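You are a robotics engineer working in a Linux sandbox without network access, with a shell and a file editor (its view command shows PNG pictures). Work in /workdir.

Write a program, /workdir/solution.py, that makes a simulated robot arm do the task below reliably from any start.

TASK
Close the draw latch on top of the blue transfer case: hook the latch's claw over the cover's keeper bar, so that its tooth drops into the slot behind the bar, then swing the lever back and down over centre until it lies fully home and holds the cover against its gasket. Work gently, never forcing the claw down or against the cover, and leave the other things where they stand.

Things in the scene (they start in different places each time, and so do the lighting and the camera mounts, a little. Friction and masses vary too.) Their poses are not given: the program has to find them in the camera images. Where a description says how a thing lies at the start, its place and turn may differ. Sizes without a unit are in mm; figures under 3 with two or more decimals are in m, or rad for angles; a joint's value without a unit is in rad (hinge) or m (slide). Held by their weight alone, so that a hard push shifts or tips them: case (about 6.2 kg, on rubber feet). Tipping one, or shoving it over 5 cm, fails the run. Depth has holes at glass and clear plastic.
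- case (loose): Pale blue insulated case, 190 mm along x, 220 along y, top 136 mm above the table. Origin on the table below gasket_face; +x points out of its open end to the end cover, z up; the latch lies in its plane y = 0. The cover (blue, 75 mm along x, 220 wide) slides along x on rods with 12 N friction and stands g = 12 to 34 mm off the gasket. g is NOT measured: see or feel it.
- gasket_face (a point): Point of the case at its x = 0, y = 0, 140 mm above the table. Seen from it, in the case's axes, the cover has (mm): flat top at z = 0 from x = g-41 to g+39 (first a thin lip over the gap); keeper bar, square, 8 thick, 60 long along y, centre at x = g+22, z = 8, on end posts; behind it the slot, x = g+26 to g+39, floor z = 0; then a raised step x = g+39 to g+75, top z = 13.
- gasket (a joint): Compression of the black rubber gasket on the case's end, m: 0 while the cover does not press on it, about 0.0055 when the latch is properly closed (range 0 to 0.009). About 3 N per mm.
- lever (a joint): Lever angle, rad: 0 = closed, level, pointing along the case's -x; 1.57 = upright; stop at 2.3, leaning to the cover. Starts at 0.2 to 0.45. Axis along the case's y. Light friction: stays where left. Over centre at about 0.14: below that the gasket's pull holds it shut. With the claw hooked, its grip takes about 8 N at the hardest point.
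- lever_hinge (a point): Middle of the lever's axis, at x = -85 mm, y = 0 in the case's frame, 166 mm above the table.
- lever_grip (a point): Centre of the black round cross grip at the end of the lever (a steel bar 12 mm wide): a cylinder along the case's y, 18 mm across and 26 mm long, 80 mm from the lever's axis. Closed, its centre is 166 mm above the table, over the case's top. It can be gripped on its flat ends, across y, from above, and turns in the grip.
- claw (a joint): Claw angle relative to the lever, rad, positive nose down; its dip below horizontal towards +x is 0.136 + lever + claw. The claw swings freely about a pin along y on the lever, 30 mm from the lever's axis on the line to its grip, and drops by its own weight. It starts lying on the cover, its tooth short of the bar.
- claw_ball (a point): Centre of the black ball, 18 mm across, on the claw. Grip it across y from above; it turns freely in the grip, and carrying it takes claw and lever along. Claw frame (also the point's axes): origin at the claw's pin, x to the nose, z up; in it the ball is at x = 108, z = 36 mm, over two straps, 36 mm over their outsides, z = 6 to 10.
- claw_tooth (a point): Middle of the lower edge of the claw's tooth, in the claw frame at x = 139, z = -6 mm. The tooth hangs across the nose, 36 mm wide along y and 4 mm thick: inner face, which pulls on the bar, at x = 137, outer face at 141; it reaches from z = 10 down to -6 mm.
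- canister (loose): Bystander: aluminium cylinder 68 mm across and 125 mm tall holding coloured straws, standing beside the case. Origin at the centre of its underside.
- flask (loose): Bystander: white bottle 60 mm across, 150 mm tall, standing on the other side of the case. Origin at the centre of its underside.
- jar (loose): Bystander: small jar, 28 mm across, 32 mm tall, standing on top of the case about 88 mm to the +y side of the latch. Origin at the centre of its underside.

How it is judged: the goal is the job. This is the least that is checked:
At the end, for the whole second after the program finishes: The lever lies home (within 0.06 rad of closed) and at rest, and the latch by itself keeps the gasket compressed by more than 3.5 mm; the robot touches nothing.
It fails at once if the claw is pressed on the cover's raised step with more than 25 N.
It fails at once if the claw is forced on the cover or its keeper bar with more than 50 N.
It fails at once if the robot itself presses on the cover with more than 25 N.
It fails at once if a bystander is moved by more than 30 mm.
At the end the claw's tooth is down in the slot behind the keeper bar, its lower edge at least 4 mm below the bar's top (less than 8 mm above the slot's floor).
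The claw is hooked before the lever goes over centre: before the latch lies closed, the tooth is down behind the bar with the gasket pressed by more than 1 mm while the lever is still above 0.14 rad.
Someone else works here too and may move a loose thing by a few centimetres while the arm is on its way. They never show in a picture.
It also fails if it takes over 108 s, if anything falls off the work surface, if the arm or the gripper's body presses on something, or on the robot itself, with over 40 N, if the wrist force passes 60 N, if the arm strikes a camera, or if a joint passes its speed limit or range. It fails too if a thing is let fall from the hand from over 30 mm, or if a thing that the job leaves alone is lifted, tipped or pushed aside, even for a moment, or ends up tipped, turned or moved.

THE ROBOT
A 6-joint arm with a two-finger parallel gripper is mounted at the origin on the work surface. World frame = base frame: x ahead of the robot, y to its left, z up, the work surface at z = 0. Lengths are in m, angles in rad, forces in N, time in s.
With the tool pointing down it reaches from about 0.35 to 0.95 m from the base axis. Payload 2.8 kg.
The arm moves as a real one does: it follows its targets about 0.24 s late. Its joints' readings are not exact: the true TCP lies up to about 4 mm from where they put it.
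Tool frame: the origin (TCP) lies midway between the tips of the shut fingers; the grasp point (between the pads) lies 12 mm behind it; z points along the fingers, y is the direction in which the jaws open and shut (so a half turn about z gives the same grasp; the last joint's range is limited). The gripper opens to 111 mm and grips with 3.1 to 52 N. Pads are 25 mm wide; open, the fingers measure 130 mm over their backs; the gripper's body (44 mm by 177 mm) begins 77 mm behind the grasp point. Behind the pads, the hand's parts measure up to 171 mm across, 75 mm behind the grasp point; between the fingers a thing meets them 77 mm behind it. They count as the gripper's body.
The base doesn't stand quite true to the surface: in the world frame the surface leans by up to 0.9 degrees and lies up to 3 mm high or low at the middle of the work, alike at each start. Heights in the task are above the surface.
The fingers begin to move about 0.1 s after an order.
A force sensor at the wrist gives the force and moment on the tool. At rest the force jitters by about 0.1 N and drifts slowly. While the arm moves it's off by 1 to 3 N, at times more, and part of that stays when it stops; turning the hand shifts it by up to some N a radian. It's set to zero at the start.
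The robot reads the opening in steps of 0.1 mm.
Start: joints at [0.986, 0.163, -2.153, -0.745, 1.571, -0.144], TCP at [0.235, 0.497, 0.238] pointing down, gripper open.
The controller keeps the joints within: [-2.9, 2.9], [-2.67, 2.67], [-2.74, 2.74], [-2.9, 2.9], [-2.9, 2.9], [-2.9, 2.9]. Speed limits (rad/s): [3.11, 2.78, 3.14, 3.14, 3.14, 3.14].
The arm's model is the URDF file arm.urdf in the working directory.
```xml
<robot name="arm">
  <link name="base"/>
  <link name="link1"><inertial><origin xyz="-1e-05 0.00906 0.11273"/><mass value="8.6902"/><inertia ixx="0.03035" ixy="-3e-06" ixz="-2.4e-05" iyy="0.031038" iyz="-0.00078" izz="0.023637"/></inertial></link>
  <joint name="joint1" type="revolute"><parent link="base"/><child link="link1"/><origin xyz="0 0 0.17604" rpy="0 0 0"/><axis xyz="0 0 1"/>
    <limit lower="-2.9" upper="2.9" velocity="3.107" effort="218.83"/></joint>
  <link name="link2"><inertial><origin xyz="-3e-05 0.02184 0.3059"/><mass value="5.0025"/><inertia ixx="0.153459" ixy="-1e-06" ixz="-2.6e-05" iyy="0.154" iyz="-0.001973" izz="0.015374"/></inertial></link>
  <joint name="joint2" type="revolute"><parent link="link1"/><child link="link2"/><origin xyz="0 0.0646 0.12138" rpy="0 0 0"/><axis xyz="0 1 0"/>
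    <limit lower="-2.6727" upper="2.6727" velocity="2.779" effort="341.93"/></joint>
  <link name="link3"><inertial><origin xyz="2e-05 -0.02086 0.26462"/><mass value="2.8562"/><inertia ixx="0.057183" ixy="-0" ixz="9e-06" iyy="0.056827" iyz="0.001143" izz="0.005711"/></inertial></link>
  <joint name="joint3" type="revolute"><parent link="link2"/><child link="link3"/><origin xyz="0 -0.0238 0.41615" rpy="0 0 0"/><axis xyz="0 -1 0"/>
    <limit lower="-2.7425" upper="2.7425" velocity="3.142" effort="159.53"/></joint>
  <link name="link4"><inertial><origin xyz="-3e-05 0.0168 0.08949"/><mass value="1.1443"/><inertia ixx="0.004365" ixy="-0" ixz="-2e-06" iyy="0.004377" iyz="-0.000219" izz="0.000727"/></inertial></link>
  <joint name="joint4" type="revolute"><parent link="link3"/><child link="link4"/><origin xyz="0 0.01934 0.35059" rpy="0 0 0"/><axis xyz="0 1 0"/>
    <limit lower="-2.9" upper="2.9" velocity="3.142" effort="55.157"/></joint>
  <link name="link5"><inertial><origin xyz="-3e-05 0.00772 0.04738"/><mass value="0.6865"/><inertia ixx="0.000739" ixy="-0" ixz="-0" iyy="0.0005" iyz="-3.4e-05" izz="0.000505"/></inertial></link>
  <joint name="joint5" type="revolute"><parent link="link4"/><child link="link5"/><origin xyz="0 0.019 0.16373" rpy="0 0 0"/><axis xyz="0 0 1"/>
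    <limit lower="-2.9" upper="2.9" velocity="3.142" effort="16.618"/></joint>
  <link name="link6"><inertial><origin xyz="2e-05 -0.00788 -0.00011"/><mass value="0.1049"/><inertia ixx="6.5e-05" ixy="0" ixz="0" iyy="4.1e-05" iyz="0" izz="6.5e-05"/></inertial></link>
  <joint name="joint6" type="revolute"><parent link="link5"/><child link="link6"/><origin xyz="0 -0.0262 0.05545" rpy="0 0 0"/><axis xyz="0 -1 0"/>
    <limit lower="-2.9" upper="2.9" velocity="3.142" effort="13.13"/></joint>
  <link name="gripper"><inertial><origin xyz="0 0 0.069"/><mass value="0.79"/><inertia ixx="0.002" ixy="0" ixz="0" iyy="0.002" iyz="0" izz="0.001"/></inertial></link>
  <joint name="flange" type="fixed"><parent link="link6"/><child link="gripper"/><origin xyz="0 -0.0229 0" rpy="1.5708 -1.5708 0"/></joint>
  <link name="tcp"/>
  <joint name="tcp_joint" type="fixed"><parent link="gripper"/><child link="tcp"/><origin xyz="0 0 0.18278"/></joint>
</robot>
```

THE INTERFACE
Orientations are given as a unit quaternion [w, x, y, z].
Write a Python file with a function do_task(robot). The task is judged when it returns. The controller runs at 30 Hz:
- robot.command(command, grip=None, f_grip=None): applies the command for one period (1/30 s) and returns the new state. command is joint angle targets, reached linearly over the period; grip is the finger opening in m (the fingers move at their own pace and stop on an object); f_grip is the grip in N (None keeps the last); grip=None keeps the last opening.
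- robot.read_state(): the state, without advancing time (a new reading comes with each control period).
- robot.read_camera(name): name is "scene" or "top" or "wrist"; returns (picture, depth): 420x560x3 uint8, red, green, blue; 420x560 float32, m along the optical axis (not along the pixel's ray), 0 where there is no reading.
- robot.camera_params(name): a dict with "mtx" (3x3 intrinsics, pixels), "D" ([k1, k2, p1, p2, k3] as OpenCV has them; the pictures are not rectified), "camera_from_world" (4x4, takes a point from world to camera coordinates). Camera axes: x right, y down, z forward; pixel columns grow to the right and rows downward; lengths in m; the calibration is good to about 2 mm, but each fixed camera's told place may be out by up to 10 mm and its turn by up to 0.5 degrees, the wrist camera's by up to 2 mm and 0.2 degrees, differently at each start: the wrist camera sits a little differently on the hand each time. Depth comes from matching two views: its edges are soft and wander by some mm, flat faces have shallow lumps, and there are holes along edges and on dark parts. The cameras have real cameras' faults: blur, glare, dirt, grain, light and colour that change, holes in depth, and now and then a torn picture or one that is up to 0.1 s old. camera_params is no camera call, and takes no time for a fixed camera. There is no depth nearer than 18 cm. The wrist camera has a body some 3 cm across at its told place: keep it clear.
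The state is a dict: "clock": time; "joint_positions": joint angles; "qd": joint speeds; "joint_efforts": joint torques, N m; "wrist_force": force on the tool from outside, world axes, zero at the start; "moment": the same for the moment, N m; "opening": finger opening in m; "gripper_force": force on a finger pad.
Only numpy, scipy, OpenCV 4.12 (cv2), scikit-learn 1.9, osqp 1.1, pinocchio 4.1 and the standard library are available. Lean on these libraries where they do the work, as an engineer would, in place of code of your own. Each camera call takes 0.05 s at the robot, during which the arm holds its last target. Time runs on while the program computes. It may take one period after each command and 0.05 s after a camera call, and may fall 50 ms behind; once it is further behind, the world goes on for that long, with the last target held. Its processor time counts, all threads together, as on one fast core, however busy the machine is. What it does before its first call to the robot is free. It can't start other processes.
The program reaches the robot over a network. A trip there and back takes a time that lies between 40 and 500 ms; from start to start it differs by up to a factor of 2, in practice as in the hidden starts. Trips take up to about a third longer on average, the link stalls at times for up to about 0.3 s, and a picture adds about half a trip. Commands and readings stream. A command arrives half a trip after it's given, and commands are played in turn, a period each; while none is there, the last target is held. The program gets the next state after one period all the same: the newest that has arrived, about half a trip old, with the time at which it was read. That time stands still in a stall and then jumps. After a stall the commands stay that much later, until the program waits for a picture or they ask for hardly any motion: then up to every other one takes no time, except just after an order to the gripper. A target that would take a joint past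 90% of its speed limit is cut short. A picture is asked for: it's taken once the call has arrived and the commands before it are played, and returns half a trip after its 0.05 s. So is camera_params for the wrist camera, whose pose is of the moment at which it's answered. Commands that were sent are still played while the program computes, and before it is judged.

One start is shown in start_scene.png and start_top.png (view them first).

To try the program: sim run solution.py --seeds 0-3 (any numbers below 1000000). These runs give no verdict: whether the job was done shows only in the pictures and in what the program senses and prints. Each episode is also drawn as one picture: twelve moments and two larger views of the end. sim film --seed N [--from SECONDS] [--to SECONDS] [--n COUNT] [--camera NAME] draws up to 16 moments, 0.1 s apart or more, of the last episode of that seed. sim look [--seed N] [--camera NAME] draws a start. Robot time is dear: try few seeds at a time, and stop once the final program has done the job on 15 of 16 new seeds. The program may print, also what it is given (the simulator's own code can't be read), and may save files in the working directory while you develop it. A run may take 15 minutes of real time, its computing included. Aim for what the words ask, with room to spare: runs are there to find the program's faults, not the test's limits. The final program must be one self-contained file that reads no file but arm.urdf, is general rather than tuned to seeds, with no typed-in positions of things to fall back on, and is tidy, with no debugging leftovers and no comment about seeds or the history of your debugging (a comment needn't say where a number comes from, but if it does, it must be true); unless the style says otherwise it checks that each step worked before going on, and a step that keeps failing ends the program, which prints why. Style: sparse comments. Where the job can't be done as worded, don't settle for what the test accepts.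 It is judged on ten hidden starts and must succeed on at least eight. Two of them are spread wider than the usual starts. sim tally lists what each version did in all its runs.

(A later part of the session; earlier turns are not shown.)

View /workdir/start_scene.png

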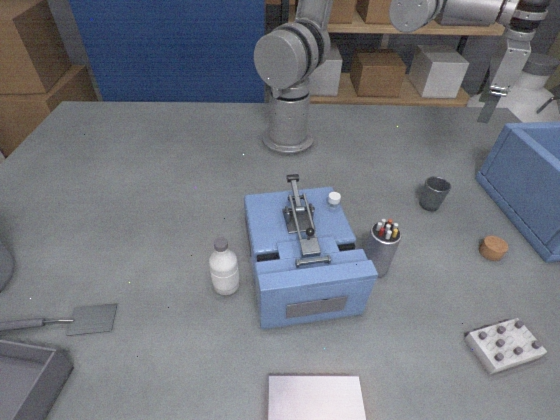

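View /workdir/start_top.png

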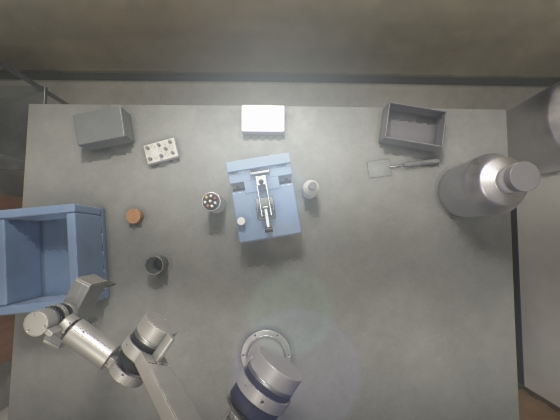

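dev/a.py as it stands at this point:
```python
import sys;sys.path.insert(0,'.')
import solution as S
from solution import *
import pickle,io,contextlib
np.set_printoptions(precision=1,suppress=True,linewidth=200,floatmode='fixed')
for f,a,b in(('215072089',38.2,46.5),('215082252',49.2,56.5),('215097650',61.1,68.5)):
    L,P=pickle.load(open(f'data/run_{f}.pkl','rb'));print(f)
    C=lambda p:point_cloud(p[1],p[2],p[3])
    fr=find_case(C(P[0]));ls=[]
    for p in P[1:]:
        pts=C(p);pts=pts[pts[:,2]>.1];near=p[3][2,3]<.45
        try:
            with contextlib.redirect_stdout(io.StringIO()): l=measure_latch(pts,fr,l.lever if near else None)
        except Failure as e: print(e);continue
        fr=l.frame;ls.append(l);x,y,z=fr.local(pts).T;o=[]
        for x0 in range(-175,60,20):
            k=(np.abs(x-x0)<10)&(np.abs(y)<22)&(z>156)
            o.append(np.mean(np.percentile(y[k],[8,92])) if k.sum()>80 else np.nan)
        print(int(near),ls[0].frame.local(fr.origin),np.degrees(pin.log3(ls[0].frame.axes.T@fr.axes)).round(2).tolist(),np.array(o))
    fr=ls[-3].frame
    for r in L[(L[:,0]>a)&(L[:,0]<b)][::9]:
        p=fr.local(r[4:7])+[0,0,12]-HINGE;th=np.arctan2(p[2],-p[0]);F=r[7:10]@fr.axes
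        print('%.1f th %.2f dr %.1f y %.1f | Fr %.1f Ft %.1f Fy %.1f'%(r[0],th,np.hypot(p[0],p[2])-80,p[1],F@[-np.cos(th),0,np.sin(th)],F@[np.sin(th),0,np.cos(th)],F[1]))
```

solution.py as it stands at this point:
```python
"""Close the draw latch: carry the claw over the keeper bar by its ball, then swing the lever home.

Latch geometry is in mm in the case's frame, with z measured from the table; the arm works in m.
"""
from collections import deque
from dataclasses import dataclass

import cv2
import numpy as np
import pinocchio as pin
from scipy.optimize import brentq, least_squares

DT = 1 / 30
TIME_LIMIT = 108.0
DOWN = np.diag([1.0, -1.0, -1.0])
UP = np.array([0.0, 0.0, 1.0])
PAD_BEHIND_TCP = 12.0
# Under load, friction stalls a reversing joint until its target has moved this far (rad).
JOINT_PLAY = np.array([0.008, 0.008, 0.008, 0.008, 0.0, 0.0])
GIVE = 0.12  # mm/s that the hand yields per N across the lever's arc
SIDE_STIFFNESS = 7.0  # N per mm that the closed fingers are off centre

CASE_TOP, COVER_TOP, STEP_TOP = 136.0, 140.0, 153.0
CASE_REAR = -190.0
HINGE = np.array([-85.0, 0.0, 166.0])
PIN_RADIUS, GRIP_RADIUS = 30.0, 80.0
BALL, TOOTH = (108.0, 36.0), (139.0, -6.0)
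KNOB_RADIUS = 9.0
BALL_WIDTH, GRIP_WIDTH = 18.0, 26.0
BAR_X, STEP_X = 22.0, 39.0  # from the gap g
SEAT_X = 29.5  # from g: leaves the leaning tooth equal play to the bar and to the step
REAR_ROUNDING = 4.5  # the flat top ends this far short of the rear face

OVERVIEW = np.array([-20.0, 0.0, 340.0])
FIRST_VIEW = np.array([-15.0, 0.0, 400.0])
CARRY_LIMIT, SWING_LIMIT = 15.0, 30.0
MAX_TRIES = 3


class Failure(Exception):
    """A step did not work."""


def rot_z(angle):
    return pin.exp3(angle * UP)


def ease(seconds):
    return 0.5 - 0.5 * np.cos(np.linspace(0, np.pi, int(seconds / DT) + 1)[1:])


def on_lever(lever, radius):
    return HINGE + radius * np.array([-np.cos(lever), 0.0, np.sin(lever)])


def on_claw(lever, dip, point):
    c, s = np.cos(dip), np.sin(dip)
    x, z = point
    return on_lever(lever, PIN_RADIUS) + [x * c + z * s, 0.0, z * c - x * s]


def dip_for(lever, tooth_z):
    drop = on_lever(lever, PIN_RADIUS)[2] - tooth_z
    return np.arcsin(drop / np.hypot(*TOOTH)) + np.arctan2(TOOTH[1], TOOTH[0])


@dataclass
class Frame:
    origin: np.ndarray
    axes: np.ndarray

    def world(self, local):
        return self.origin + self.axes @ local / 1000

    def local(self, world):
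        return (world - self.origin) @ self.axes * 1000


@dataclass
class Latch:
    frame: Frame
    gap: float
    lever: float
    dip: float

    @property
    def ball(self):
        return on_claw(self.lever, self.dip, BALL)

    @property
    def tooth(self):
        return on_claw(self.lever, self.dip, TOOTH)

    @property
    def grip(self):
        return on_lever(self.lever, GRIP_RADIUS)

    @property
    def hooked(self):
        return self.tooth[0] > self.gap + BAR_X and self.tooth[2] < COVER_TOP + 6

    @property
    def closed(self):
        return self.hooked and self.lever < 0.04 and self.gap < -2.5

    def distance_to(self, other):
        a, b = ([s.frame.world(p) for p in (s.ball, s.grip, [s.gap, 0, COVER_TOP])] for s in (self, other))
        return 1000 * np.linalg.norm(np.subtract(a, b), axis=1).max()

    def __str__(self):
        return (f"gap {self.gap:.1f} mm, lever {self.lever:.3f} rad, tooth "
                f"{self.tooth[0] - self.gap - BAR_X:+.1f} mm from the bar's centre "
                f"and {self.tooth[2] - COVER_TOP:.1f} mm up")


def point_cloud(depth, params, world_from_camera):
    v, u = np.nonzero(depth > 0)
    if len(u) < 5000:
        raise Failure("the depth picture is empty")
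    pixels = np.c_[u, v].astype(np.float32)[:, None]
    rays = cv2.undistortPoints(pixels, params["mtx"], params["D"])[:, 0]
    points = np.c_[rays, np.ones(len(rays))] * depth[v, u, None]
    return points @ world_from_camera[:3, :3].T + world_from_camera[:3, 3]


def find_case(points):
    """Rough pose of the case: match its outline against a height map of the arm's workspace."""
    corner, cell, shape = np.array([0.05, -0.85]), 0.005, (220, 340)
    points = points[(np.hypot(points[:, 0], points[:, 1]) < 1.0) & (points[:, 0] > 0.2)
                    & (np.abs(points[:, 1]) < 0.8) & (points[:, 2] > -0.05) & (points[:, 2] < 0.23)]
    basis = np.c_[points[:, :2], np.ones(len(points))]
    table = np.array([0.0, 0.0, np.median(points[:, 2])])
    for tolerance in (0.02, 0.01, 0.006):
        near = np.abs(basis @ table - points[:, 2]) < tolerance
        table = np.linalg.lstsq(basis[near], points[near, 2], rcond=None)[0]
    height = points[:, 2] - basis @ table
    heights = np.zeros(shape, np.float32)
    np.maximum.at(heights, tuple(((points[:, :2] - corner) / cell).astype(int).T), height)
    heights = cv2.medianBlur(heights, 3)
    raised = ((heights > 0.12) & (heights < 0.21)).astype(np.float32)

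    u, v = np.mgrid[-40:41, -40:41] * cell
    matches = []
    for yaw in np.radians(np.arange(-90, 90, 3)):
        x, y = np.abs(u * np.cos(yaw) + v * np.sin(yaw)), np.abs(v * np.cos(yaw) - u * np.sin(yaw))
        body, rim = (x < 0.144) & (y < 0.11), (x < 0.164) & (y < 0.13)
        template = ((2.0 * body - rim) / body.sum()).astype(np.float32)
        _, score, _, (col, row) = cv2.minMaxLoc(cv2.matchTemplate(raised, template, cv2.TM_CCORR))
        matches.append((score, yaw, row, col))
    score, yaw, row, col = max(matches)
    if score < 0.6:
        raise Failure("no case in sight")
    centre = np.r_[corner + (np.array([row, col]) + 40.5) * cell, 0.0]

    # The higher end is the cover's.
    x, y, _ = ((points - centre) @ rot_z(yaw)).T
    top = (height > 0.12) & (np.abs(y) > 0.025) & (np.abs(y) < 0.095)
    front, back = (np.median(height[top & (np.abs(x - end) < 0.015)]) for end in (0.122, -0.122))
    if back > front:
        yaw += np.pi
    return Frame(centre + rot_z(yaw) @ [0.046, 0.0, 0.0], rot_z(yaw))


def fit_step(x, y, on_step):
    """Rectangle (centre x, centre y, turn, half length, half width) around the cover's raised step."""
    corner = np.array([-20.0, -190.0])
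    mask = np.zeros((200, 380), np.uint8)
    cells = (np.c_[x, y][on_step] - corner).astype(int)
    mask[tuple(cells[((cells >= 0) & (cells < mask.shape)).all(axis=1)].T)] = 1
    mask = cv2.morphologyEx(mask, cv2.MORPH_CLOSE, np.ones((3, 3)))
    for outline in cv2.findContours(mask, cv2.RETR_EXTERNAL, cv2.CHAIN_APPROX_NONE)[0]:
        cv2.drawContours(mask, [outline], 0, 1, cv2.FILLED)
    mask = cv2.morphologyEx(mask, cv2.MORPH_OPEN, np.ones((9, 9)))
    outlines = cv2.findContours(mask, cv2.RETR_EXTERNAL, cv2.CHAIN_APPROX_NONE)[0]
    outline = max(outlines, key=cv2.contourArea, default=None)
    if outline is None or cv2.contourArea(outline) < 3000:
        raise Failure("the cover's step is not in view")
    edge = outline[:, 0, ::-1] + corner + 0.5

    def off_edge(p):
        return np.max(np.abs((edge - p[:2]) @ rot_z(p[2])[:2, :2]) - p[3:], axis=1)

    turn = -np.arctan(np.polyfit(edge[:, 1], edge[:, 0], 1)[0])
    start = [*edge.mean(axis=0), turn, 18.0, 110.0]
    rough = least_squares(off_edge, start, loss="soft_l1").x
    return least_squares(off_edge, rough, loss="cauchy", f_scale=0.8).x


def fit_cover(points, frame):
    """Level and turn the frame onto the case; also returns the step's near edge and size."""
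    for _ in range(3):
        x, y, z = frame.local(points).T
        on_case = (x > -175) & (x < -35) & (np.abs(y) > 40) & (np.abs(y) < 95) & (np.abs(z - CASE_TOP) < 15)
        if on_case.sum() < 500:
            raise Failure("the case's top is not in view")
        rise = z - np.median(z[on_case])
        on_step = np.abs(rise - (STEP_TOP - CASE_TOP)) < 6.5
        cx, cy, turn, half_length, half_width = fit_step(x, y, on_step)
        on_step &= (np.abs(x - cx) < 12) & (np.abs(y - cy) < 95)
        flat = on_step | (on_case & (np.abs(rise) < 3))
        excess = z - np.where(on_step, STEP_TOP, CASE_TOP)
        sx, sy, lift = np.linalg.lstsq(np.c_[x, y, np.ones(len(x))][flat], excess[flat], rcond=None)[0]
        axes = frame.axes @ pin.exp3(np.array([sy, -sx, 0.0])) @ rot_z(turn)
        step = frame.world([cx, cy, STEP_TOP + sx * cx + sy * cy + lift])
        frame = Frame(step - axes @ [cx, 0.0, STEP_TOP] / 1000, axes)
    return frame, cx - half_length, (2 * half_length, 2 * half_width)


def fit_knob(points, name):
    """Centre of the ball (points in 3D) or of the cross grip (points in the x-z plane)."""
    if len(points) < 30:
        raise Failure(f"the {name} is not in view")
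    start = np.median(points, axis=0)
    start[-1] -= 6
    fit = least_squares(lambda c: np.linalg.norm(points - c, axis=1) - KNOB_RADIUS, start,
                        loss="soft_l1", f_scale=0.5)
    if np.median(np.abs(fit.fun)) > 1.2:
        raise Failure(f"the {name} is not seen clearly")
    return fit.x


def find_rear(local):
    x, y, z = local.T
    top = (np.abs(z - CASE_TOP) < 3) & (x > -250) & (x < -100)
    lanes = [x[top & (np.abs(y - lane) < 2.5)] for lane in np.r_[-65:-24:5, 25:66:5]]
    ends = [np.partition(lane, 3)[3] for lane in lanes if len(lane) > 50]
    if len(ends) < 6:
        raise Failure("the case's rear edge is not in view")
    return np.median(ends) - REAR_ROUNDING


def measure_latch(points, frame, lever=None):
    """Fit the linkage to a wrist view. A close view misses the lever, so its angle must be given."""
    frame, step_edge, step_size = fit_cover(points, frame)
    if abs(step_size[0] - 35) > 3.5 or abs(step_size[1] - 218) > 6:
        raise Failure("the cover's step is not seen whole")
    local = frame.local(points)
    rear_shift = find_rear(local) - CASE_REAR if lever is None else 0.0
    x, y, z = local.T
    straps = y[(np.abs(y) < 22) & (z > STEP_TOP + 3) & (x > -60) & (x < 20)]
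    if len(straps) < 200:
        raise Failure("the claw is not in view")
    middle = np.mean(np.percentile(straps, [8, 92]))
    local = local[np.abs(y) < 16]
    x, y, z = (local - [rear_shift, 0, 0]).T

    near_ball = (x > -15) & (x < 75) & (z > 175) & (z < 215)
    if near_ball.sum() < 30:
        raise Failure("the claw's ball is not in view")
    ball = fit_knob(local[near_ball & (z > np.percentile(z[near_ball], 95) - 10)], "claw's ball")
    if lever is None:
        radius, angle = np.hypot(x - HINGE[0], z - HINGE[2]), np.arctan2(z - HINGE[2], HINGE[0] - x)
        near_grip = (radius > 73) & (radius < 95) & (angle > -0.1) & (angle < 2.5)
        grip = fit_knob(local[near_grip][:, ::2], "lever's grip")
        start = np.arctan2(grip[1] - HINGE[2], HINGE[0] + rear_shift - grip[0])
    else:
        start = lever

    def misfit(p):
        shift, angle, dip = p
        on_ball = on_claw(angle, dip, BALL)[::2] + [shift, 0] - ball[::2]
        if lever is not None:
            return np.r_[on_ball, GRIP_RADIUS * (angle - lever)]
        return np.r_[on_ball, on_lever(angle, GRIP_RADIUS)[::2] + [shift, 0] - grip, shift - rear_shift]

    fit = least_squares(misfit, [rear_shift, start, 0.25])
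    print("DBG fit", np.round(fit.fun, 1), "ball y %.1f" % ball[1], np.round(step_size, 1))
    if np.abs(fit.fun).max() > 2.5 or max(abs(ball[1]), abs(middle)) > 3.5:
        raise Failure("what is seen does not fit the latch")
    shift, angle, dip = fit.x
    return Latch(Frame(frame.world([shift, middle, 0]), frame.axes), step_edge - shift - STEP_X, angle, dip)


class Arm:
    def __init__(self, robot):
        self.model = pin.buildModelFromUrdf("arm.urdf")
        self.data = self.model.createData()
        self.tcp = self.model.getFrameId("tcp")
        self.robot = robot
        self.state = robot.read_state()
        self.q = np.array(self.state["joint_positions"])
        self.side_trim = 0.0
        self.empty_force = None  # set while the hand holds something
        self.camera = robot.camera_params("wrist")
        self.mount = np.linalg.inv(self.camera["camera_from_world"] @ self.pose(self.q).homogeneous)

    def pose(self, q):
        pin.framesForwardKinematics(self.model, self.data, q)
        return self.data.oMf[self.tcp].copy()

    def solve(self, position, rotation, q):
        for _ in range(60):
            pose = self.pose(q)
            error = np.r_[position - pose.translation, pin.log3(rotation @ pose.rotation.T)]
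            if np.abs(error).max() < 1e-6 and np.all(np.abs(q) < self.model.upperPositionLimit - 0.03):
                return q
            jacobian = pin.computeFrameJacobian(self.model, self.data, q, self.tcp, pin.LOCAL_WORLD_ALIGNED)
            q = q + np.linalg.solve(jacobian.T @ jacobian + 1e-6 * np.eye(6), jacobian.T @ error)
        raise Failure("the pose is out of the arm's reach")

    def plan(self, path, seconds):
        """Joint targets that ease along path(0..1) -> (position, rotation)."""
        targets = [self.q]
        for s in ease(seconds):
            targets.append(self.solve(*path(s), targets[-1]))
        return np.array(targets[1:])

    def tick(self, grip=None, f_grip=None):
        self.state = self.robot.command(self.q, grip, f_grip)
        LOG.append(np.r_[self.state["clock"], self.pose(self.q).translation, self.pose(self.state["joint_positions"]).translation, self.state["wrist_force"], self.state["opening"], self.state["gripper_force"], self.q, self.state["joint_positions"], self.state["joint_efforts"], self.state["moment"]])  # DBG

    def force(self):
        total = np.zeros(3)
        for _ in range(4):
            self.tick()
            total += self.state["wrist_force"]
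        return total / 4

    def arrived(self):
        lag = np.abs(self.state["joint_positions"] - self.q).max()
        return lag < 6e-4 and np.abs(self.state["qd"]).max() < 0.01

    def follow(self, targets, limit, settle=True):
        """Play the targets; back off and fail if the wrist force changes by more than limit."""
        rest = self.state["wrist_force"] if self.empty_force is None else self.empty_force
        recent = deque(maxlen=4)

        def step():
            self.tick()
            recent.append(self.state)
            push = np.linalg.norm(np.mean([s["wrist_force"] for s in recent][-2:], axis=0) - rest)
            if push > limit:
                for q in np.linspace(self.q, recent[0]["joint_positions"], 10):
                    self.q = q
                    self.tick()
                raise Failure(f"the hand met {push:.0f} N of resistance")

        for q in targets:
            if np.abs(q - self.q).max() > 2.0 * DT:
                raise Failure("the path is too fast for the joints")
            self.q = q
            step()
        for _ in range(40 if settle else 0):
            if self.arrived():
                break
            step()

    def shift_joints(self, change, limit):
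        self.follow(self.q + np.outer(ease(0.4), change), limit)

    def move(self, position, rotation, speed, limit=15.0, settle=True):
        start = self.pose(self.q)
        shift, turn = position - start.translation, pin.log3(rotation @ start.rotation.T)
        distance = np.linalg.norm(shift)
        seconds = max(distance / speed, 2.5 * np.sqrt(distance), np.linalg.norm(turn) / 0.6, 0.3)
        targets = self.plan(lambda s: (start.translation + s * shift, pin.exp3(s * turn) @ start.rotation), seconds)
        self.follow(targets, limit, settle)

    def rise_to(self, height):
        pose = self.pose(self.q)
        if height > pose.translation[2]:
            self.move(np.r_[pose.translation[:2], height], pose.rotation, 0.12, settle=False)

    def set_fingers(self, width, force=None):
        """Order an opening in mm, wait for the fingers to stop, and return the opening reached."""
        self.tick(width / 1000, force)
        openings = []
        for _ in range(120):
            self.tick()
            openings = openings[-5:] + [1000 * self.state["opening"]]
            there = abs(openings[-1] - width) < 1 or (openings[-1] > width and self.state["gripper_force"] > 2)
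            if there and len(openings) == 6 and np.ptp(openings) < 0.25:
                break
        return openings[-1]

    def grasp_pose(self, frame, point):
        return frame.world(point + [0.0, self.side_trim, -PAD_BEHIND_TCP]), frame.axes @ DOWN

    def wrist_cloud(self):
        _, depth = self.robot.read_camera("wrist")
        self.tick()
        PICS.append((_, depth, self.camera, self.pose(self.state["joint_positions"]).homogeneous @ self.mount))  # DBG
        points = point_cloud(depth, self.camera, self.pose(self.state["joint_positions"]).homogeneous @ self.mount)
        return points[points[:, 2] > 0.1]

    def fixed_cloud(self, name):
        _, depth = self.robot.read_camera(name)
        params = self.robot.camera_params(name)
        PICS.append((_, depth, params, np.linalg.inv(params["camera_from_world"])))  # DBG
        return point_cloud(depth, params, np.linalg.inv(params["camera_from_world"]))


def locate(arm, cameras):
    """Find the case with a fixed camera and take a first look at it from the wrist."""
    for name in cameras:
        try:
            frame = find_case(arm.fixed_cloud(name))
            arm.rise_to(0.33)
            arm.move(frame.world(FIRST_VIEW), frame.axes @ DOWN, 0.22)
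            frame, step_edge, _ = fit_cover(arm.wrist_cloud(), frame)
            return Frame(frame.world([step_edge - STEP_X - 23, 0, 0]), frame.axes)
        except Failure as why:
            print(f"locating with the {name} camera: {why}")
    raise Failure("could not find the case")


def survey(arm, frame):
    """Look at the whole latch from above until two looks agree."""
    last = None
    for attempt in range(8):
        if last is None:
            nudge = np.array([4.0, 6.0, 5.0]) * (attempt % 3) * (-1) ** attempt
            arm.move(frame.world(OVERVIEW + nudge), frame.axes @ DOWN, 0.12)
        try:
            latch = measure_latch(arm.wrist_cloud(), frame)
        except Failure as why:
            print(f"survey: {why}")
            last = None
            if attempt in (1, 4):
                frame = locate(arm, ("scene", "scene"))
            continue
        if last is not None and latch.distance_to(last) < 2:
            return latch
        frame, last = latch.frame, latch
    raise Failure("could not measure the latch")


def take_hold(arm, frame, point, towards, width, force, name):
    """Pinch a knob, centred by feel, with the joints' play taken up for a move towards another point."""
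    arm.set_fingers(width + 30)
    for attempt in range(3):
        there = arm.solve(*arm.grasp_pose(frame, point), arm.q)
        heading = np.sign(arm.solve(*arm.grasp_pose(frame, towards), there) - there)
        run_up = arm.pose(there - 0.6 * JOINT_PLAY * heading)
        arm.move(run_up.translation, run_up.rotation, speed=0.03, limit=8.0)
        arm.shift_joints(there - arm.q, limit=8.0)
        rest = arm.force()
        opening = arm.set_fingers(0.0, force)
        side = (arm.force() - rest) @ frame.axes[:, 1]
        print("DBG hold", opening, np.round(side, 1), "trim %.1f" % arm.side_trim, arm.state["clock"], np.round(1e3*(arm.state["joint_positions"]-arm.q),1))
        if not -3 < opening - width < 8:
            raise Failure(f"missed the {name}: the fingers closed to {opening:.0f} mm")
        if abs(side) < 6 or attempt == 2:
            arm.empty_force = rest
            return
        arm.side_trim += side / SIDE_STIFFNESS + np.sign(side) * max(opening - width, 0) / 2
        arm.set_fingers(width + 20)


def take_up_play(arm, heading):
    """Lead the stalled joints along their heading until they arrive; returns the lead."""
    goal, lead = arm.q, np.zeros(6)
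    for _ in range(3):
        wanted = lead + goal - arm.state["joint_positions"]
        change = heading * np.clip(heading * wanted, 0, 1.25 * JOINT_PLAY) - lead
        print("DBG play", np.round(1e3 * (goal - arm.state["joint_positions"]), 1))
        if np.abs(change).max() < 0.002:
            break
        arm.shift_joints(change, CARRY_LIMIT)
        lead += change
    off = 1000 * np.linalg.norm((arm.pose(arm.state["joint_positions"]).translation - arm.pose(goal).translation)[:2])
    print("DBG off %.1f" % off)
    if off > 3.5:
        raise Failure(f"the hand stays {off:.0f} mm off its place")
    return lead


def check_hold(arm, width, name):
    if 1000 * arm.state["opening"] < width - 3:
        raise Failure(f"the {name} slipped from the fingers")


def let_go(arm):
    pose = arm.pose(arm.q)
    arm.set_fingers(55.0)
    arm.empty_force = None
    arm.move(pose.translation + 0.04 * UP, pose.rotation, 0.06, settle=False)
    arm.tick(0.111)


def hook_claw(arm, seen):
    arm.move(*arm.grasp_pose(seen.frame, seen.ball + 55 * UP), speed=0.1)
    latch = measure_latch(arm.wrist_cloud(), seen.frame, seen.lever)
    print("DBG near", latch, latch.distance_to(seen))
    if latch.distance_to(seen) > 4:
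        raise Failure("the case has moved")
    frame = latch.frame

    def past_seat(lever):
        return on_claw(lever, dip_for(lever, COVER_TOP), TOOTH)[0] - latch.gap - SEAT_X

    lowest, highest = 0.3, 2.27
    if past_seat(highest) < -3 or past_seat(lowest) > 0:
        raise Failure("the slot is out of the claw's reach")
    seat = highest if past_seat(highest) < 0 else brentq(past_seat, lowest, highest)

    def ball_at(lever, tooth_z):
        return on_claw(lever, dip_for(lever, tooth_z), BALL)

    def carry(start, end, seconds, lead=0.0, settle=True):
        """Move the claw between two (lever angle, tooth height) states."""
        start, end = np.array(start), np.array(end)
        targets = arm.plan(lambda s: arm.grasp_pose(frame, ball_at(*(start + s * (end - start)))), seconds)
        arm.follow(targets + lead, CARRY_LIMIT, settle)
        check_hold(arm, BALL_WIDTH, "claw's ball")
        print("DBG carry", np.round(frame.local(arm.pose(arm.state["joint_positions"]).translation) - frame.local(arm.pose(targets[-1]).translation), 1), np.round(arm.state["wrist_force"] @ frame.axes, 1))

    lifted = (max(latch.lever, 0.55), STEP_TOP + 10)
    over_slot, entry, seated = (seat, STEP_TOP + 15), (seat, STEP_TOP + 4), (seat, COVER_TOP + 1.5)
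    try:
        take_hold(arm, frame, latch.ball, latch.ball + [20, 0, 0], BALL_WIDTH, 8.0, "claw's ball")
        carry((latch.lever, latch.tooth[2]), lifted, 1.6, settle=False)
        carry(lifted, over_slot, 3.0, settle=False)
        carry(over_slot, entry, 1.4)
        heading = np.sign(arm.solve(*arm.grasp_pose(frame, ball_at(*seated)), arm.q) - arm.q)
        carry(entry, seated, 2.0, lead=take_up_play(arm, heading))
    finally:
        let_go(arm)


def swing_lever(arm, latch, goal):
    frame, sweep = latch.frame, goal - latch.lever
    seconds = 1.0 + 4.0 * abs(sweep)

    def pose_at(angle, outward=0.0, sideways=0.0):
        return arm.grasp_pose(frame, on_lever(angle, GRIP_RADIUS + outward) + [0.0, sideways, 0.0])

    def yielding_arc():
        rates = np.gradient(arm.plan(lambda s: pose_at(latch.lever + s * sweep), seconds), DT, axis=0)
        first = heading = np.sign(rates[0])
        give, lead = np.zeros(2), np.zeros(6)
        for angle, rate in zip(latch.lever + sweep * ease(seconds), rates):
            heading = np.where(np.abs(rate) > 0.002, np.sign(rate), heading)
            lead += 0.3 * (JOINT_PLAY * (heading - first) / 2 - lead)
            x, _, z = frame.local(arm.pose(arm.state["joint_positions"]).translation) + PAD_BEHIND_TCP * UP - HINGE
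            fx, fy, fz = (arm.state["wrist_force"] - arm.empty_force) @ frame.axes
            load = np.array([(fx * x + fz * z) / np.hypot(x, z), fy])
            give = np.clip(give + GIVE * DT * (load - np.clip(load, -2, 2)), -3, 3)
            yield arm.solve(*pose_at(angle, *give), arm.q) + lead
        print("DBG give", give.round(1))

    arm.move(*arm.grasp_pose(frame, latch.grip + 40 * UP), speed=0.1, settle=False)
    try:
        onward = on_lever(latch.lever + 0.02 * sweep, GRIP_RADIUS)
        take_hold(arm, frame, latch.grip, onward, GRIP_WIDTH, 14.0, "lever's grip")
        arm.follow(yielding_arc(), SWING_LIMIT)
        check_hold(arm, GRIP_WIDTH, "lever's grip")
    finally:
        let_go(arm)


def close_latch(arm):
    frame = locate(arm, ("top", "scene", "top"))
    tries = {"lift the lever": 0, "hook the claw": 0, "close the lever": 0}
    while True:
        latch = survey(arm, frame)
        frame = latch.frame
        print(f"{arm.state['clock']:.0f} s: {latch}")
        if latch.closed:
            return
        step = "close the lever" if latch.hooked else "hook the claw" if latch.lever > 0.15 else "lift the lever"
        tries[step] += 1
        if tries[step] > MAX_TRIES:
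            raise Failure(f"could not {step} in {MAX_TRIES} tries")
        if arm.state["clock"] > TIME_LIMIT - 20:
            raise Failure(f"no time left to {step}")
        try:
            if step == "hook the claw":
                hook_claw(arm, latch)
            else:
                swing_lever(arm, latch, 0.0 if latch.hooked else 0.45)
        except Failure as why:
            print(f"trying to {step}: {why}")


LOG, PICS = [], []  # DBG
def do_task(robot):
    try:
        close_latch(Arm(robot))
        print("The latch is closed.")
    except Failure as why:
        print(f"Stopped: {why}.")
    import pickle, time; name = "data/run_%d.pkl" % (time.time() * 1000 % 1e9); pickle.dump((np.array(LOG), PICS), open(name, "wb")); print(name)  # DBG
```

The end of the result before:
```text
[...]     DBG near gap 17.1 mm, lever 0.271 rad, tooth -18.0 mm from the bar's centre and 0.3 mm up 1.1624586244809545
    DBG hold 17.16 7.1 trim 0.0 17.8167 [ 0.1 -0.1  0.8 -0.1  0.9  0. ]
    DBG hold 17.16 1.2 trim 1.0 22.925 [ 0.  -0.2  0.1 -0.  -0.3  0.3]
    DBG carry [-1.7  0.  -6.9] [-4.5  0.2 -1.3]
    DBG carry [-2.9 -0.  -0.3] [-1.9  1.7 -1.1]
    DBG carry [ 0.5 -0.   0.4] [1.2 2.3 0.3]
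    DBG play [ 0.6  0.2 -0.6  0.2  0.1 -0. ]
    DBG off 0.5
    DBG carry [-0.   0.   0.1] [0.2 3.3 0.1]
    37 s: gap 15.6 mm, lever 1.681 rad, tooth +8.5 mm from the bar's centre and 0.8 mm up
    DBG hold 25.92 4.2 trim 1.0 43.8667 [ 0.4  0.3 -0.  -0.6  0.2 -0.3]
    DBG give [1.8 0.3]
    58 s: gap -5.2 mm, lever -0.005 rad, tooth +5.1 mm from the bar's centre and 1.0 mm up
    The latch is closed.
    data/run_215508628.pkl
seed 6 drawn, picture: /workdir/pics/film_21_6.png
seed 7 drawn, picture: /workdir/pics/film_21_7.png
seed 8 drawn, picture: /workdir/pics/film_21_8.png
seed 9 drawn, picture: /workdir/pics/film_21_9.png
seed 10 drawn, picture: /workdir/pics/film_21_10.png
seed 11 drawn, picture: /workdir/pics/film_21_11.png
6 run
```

```bash
cd /workdir; cat > dev/ed.py <<'E'
s=open('solution.py').read()
def between(a,b,new):
    global s
    i=s.index(a); j=s.index(b,i); s=s[:i]+new+s[j:]
def rep(a,b):
    global s
    assert s.count(a)==1,a; s=s.replace(a,b)
between("def take_up_play(","def check_hold(","")
between("SEAT_X =","REAR_ROUNDING","SEAT_X = 28.3  # from g: the tooth then passes the middle of the slot's mouth on its way down\n")
rep("self.tooth[2] < COVER_TOP + 6","self.tooth[2] < COVER_TOP + 8")
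between("    def ball_at(","def swing_lever(",'''    def pose_at(lever, tooth_z):
        return arm.grasp_pose(frame, on_claw(lever, dip_for(lever, tooth_z), BALL))

    def carry(start, end, seconds, lead=0.0, settle=True):
        targets = arm.plan(lambda s: pose_at(*(start + s * (end - start))), seconds)
        arm.follow(targets + lead, CARRY_LIMIT, settle)
        check_hold(arm, BALL_WIDTH, "claw's ball")
        print("DBG carry", np.round(frame.local(arm.pose(arm.state["joint_positions"]).translation) - frame.local(arm.pose(targets[-1]).translation), 1), np.round(arm.state["wrist_force"] @ frame.axes, 1))

    # States of the claw, as (lever angle, tooth height).
    lying, lifted, over_slot, entry, seated = states = np.array([
        (latch.lever, latch.tooth[2]), (max(latch.lever, 0.55), STEP_TOP + 10),
        (seat, STEP_TOP + 14), (seat, STEP_TOP + 5), (seat, COVER_TOP + 3)])
    _, forward, down, _ = np.sign(np.diff([arm.solve(*pose_at(*s), arm.q) for s in states], axis=0))
    # At such light loads the play comes and goes, so only half of it is led.
    lead = 0.5 * JOINT_PLAY * (down - forward) / 2
    lead[:2] = 0
    try:
        take_hold(arm, frame, latch.ball, latch.ball + [20, 0, 0], BALL_WIDTH, 8.0, "claw's ball")
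        carry(lying, lifted, 1.6, settle=False)
        carry(lifted, over_slot, 3.0, settle=False)
        carry(over_slot, entry, 1.4, lead)
        off = frame.local(arm.pose(arm.state["joint_positions"]).translation) - frame.local(pose_at(*entry)[0])
        if abs(off[0]) > 3.5:
            raise Failure(f"the tooth is {off[0]:.0f} mm off the slot")
        carry(entry, seated, 2.0, lead)
    finally:
        let_go(arm)


''')
rep("    lead = 0.5 * JOINT_PLAY * (down - forward) / 2\n    lead[:2] = 0\n","    lead = 0.5 * JOINT_PLAY * (down - forward) / 2\n    lead[0] = 0.0  # the base joint all but stands still on the way down\n")
rep("            frame, step_edge, _ = fit_cover(arm.wrist_cloud(), frame)\n","            f0 = frame  # DBG\n            frame, step_edge, _ = fit_cover(arm.wrist_cloud(), frame)\n            print('DBG locate', f0.origin.round(3), np.degrees(pin.log3(frame.axes))[2].round(1), f0.local(frame.world([step_edge - STEP_X - 23, 0, 0])).round(0))\n")
open('solution.py','w').write(s)
E
python3 dev/ed.py; sim run solution.py --seeds 10-17 | grep -v "DBG fit\|drawn\|DBG near\|DBG give"
```

```text
seed 10: ran (62.51 s, 0.07 s of it while the program computed)
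  peaks (forces smoothed over 0.04 s; joint_speed as a share of its limit): {'wrist_N': 15.75, 'joint_speed': 0.22}
  printed:
    DBG locate [ 0.633 -0.026  0.   ] -38.9 [-2.  3. -3.]
    9 s: gap 16.6 mm, lever 0.375 rad, tooth -17.4 mm from the bar's centre and 0.2 mm up
    DBG hold 17.16 -3.5 trim 0.0 18.8167 [-0.3 -0.1 -0.   0.7 -2.4 -0.3]
    DBG carry [-0.7 -0.7 -8.2] [-3.2 -4.1 -2. ]
    DBG carry [-3.1 -0.1  4.6] [-1.5 -6.4 -0.8]
    DBG carry [0.9 0.4 1.5] [ -1.1 -10.8  -0.5]
    DBG carry [1.2 0.1 1.6] [ 0.  -7.5  0.1]
    35 s: gap 16.2 mm, lever 1.689 rad, tooth +8.0 mm from the bar's centre and 0.6 mm up
    DBG hold 25.92 -8.7 trim 0.0 41.5417 [-0.1 -0.5 -0.8  0.2 -1.  -0.3]
    DBG hold 25.92 3.5 trim -1.2 46.8833 [ 0.5  0.2  0.  -0.3 -0.  -0. ]
    61 s: gap -5.0 mm, lever -0.010 rad, tooth +4.9 mm from the bar's centre and 0.9 mm up
    The latch is closed.
    data/run_215632215.pkl
seed 11: ran (61.26 s, 0.12 s of it while the program computed)
  peaks (forces smoothed over 0.04 s; joint_speed as a share of its limit): {'wrist_N': 16.73, 'joint_speed': 0.17}
  printed:
    DBG locate [0.591 0.182 0.   ] -34.8 [ 1.  8. -3.]
    9 s: gap 16.8 mm, lever 0.271 rad, tooth -17.7 mm from the bar's centre and 0.5 mm up
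    DBG hold 17.16 7.1 trim 0.0 17.8167 [ 0.1 -0.1  0.8 -0.1  0.9  0. ]
    DBG hold 17.16 1.2 trim 1.0 22.925 [ 0.  -0.2  0.1 -0.  -0.3  0.3]
    DBG carry [-1.7  0.  -6.9] [-4.5  0.2 -1.3]
    DBG carry [-2.8 -0.  -0.2] [-1.9  1.7 -1. ]
    DBG carry [-0.6 -0.4 -0.7] [-0.4  5.3  0.4]
    DBG carry [-0.9 -0.3 -0.8] [0.3 5.6 0.4]
    39 s: gap 15.9 mm, lever 1.610 rad, tooth +6.0 mm from the bar's centre and 0.8 mm up
    DBG hold 25.92 5.1 trim 1.0 45.3333 [ 0.5  0.3 -0.  -0.6 -0.1 -0.3]
    60 s: gap -5.0 mm, lever -0.005 rad, tooth +4.8 mm from the bar's centre and 0.9 mm up
    The latch is closed.
    data/run_215630860.pkl
seed 12: ran (57.09 s, 0.18 s of it while the program computed)
  peaks (forces smoothed over 0.04 s; joint_speed as a share of its limit): {'wrist_N': 21.77, 'joint_speed': 0.18}
  printed:
    DBG locate [0.65 0.01 0.  ] -52.6 [ 7. -2.  2.]
    9 s: gap 29.2 mm, lever 0.354 rad, tooth -30.1 mm from the bar's centre and -0.2 mm up
    DBG hold 17.16 -0.2 trim 0.0 18.525 [-0.  -0.1 -0.   0.  -0.2 -0. ]
    DBG carry [-0.5  0.  -6.2] [-4.3 -1.6 -1.1]
    DBG carry [-3.4  0.   0. ] [-2.1  0.9 -0.5]
    DBG carry [-0.5 -0.4 -0.7] [1.9 4.9 0.2]
    DBG carry [-0.9 -0.6 -1.1] [-1.   6.9 -0. ]
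    33 s: gap 28.3 mm, lever 2.025 rad, tooth +6.6 mm from the bar's centre and 0.1 mm up
    DBG hold 25.92 1.1 trim 0.0 39.6583 [ 0.   0.2  0.1 -0.1  0.1 -0.2]
    55 s: gap -5.9 mm, lever -0.013 rad, tooth +5.8 mm from the bar's centre and 0.8 mm up
    The latch is closed.
    data/run_215633530.pkl
seed 13: ran (61.18 s, 0.19 s of it while the program computed)
  peaks (forces smoothed over 0.04 s; joint_speed as a share of its limit): {'wrist_N': 18.31, 'joint_speed': 0.22}
  printed:
    DBG locate [0.651 0.003 0.   ] -18.8 [-13.  -6.   0.]
    10 s: gap 14.5 mm, lever 0.416 rad, tooth -15.0 mm from the bar's centre and 0.4 mm up
    DBG hold 17.16 8.0 trim 0.0 18.9917 [ 0.1 -0.1  0.3 -0.   2.5  0.2]
    DBG hold 17.16 2.3 trim 1.1 24.4583 [ 0.   0.   0.  -0.1  0.1 -0. ]
    DBG carry [-0.5 -0.2 -8. ] [-2.7  4.4 -1.8]
    DBG carry [-3.2  0.  -0.4] [-0.9  3.2 -0.8]
    DBG carry [-1.  -0.  -0.8] [ 2.   4.5 -0.2]
    DBG carry [-1.  -0.3 -0.8] [ 1.5  7.5 -0. ]
    39 s: gap 12.7 mm, lever 1.521 rad, tooth +6.4 mm from the bar's centre and 0.5 mm up
    DBG hold 25.92 1.9 trim 1.1 46.075 [ 0.3  0.2 -0.  -0.3  1.7  0.1]
    60 s: gap -4.4 mm, lever -0.010 rad, tooth +4.2 mm from the bar's centre and 0.5 mm up
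    The latch is closed.
    data/run_215635463.pkl
seed 14: ran (57.16 s, 0.1 s of it while the program computed)
  peaks (forces smoothed over 0.04 s; joint_speed as a share of its limit): {'wrist_N': 17.86, 'joint_speed': 0.23}
  printed:
    DBG locate [0.558 0.061 0.   ] 37.4 [-2. -8.  0.]
    8 s: gap 25.2 mm, lever 0.311 rad, tooth -26.2 mm from the bar's centre and -0.2 mm up
    DBG hold 17.16 2.8 trim 0.0 17.35 [ 0.1 -0.1 -0.   0.2  0.8 -0.3]
    DBG carry [-1.3  0.1 -6.6] [-3.3  3.5 -2.2]
    DBG carry [-2.4 -0.1  5.1] [-1.2  6.3 -1.1]
    DBG carry [ 0.9 -0.3  1.2] [ 0.9  9.  -0.3]
    DBG carry [ 1.1 -0.1  1.3] [ 0.5  7.3 -0.2]
    33 s: gap 24.8 mm, lever 1.977 rad, tooth +8.7 mm from the bar's centre and 0.4 mm up
    DBG hold 25.92 2.4 trim 0.0 39.9417 [ 0.1 -0.1  0.   0.1  0.2 -0.2]
    56 s: gap -5.9 mm, lever -0.013 rad, tooth +5.7 mm from the bar's centre and 0.5 mm up
    The latch is closed.
    data/run_215694265.pkl
seed 15: ran (62.2 s, 0.08 s of it while the program computed)
  peaks (forces smoothed over 0.04 s; joint_speed as a share of its limit): {'wrist_N': 20.06, 'joint_speed': 0.23}
  printed:
    DBG locate [ 0.64  -0.106  0.   ] 20.6 [-2.  1.  2.]
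    10 s: gap 20.3 mm, lever 0.376 rad, tooth -21.0 mm from the bar's centre and 0.2 mm up
    DBG hold 17.16 -9.0 trim 0.0 18.8333 [-0.2 -0.1  1.  -0.1 -2.1 -0.3]
    DBG hold 17.16 -3.0 trim -1.3 24.1333 [-0.  -0.2  0.2 -0.   0.1 -0.2]
    DBG carry [ -1.2   0.3 -10.2] [-3.8 -6.4 -1.7]
    DBG carry [-4.3  0.1 -0.3] [-1.9 -1.  -0.3]
    DBG carry [-0.7  0.5 -0.7] [ 1.7 -4.1  0.2]
    DBG carry [-0.8  0.6 -0.9] [-0.6 -5.2  0.5]
    38 s: gap 20.5 mm, lever 1.751 rad, tooth +5.6 mm from the bar's centre and 0.3 mm up
    DBG hold 25.92 -1.7 trim -1.3 45.2583 [-0.2  0.3  0.  -0.5 -2.  -0.1]
    61 s: gap -6.2 mm, lever -0.017 rad, tooth +6.2 mm from the bar's centre and 0.8 mm up
    The latch is closed.
    data/run_215700229.pkl
seed 16: ran (53.43 s, 0.08 s of it while the program computed)
  peaks (forces smoothed over 0.04 s; joint_speed as a share of its limit): {'wrist_N': 21.56, 'joint_speed': 0.25}
  printed:
    DBG locate [ 0.598 -0.227  0.   ] -49.0 [-4. 13. -1.]
    9 s: gap 26.3 mm, lever 0.262 rad, tooth -27.4 mm from the bar's centre and -0.3 mm up
    DBG hold 17.16 0.6 trim 0.0 17.2833 [ 0.1 -0.1 -0.  -0.  -0.3 -0.1]
    DBG carry [-0.4 -0.1 -4.4] [-4.2  0.3 -1.6]
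    DBG carry [-2.2  0.1 -0. ] [-3.1  0.8 -0.6]
    DBG carry [-0.9 -0.4 -0.9] [ 0.2  5.  -0.1]
    DBG carry [-1.  -0.3 -0.9] [-1.6  4.5 -0.1]
    31 s: gap 25.6 mm, lever 1.918 rad, tooth +6.0 mm from the bar's centre and 0.5 mm up
    DBG hold 25.92 -1.8 trim 0.0 36.9333 [-0.   0.2  0.1  0.  -0.1 -0.2]
    52 s: gap -4.5 mm, lever -0.002 rad, tooth +4.3 mm from the bar's centre and 0.5 mm up
    The latch is closed.
    data/run_215695292.pkl
seed 17: ran (56.91 s, 0.1 s of it while the program computed)
  peaks (forces smoothed over 0.04 s; joint_speed as a share of its limit): {'wrist_N': 18.19, 'joint_speed': 0.25}
  printed:
    DBG locate [ 0.597 -0.186  0.   ] 16.0 [ 12. -12.   3.]
    9 s: gap 23.2 mm, lever 0.370 rad, tooth -24.0 mm from the bar's centre and 0.1 mm up
    DBG hold 17.16 -0.7 trim 0.0 18.625 [ 0.  -0.1  0.1  0.  -0.3 -0.3]
    DBG carry [-0.6  0.3 -7. ] [-2.9 -4.7 -1.1]
    DBG carry [-3.1  0.1 -0.1] [-0.8 -0.3 -0.4]
    DBG carry [-0.8  0.5 -0.7] [ 2.7 -2.8  0.5]
    DBG carry [-0.8  0.6 -1. ] [-0.5 -3.4 -0.2]
    33 s: gap 23.7 mm, lever 1.852 rad, tooth +5.6 mm from the bar's centre and 0.1 mm up
    DBG hold 25.92 -3.0 trim 0.0 40.15 [-0.4  0.2  0.1 -0.1  0.5 -0.2]
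    55 s: gap -6.0 mm, lever -0.013 rad, tooth +5.9 mm from the bar's centre and 1.0 mm up
    The latch is closed.
    data/run_215699247.pkl
8 run
```

```bash
cd /workdir; cat > dev/ed.py <<'E'
s=open('solution.py').read()
def rep(a,b):
    global s
    assert s.count(a)==1,a; s=s.replace(a,b)
rep("arm.set_fingers(55.0)","arm.set_fingers(GRIP_WIDTH + 20)")
rep("TIME_LIMIT - 20","TIME_LIMIT - 23")
rep('''    for attempt in range(8):
''','''    for attempt in range(8):
        if arm.state["clock"] > TIME_LIMIT - 4:
            raise Failure("no time left to look at the latch")
''')
open('solution.py','w').write(s)
E
python3 dev/ed.py
cat > dev/a.py <<'E'
import sys;sys.path.insert(0,'.')
from solution import *
import pickle,io,contextlib,glob,collections
rng=np.random.default_rng(0);cnt=collections.Counter();E=[];cov=[]
for f in sorted(glob.glob('data/run_*'))[6:]:
    L,P=pickle.load(open(f,'rb'))
    def C(p): q=point_cloud(p[1],p[2],p[3]);return q[q[:,2]>.1]
    fr=find_case(point_cloud(*P[0][1:]))
    with contextlib.redirect_stdout(io.StringIO()):
        l=measure_latch(C(P[2]),fr);pts=C(P[1]);p2=C(P[2])
        for k in range(5):
            a=rng.uniform(0,7);g=Frame(fr.origin+.045*np.array([np.cos(a),np.sin(a),0]),fr.axes@rot_z(rng.uniform(-.25,.25)))
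            try:
                h,e,_=fit_cover(pts,g);o=l.frame.local(h.world([e-STEP_X-l.gap,0,0]));E.append(np.abs(o).max());cnt['first ok']+=1
            except Failure as x: cnt['first '+str(x)]+=1
            try:
                m=measure_latch(p2,g);cnt['survey ok' if m.distance_to(l)<2 else 'survey WRONG']+=1
            except Failure as x: cnt['survey '+str(x)]+=1
print(cnt,np.sort(E)[-6:])
E
python3 dev/a.py
cat solution.py - > dev/inject.py <<'E'
_find,_hook,N=find_case,hook_claw,[0,0]
def find_case(p):
    f=_find(p);N[0]+=1
    return Frame(f.origin+f.axes@[-.04,.025,0],f.axes@rot_z(.15)) if N[0]==1 else f
def hook_claw(arm,seen):
    global SEAT_X
    N[1]+=1
    SEAT_X=(19.0 if seen.gap>20 else 38.0) if N[1]==1 else 28.3
    _hook(arm,seen)
_close=close_latch
def close_latch(arm):
    _close(arm); f=locate(arm,('scene',))
E
sim run dev/inject.py --seeds 13-14 | grep -v "DBG fit\|drawn\|DBG near\|DBG give"
```

```text
Counter({'first ok': 90, 'survey ok': 90}) [0.89898346 0.93323569 1.00451588 1.13468517 1.38862984 1.42143016]
seed 13: ran (89.93 s, 0.36 s of it while the program computed)
  peaks (forces smoothed over 0.04 s; joint_speed as a share of its limit): {'wrist_N': 19.3, 'joint_speed': 0.22}
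  printed:
    DBG locate [0.621 0.039 0.   ] -18.9 [ 22. -35.   0.]
    9 s: gap 13.9 mm, lever 0.418 rad, tooth -14.5 mm from the bar's centre and -0.0 mm up
    DBG hold 17.16 4.8 trim 0.0 18.55 [ 0.1 -0.1  0.2 -0.   3.5  0.2]
    DBG carry [ -1.1   0.6 -12.7] [-2.7  7.5 -0.5]
    DBG carry [-7.8  0.9  2.6] [-0.8  7.1 -1.5]
    DBG carry [-0.1  0.9  2.8] [-0.7  6.4 -0.7]
    trying to hook the claw: the hand met 15 N of resistance
    33 s: gap 13.1 mm, lever 1.946 rad, tooth +23.9 mm from the bar's centre and 13.3 mm up
    DBG hold 17.16 9.6 trim 0.0 43.325 [ 0.2 -0.1  0.3 -0.   1.1  0.2]
    DBG hold 17.16 1.5 trim 1.4 48.6667 [ 0.  -0.2  0.1 -0.   0.1  0.5]
    DBG carry [-0.2 -0.1 -4. ] [-0.6  3.7 -0.9]
    DBG carry [ 1.6 -1.3 -0.5] [ 1.9 12.8 -0.5]
    DBG carry [-0.1 -1.3  2.7] [ 0.4 12.8 -0.4]
    DBG carry [ 0.3 -1.1  3.1] [ 1.7 12.8  0. ]
    64 s: gap 12.8 mm, lever 1.550 rad, tooth +7.2 mm from the bar's centre and 0.4 mm up
    DBG hold 25.92 -0.4 trim 1.4 71.5583 [ 0.   0.2  0.   0.2 -0.4  0. ]
    85 s: gap -5.3 mm, lever -0.010 rad, tooth +5.2 mm from the bar's centre and 0.7 mm up
    DBG locate [0.636 0.003 0.   ] -19.0 [-18.  -1.   0.]
    The latch is closed.
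    data/run_215851975.pkl
seed 14: ran (78.62 s, 0.28 s of it while the program computed)
  peaks (forces smoothed over 0.04 s; joint_speed as a share of its limit): {'wrist_N': 18.06, 'joint_speed': 0.24}
  printed:
    DBG locate [0.511 0.056 0.   ] 37.2 [ 32. -39.   0.]
    8 s: gap 25.4 mm, lever 0.310 rad, tooth -26.4 mm from the bar's centre and -0.3 mm up
    DBG hold 17.16 2.5 trim 0.0 17.6667 [ 0.1 -0.1 -0.   0.3  0.6 -0.2]
    DBG carry [-0.1  0.2 -5.5] [-3.   1.5 -1.4]
    DBG carry [-2.  -0.2  4.9] [-1.5  7.  -1.2]
    DBG carry [ 1.7 -0.3  3.1] [ 0.6  8.5 -0.4]
    trying to hook the claw: the hand met 15 N of resistance
    32 s: gap 25.1 mm, lever 1.799 rad, tooth +5.9 mm from the bar's centre and 8.9 mm up
    DBG hold 17.16 3.3 trim 0.0 40.95 [ 0.6 -0.1 -0.   0.5  0.4 -0.3]
    DBG carry [ 0.5  0.7 -3.4] [-1.1  1.2 -1. ]
    DBG carry [-1.5 -0.4 -1.2] [-1.1 10.6 -0.8]
    trying to hook the claw: the hand met 15 N of resistance
    52 s: gap 24.8 mm, lever 1.929 rad, tooth +7.0 mm from the bar's centre and 0.3 mm up
    DBG hold 25.92 3.3 trim 0.0 58.8833 [ 0.  -0.3 -0.2  0.2  1.3 -0.1]
    74 s: gap -5.4 mm, lever -0.009 rad, tooth +5.2 mm from the bar's centre and 0.3 mm up
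    DBG locate [0.538 0.041 0.   ] 37.4 [-5. -4.  0.]
    The latch is closed.
    data/run_215845553.pkl
2 run
```

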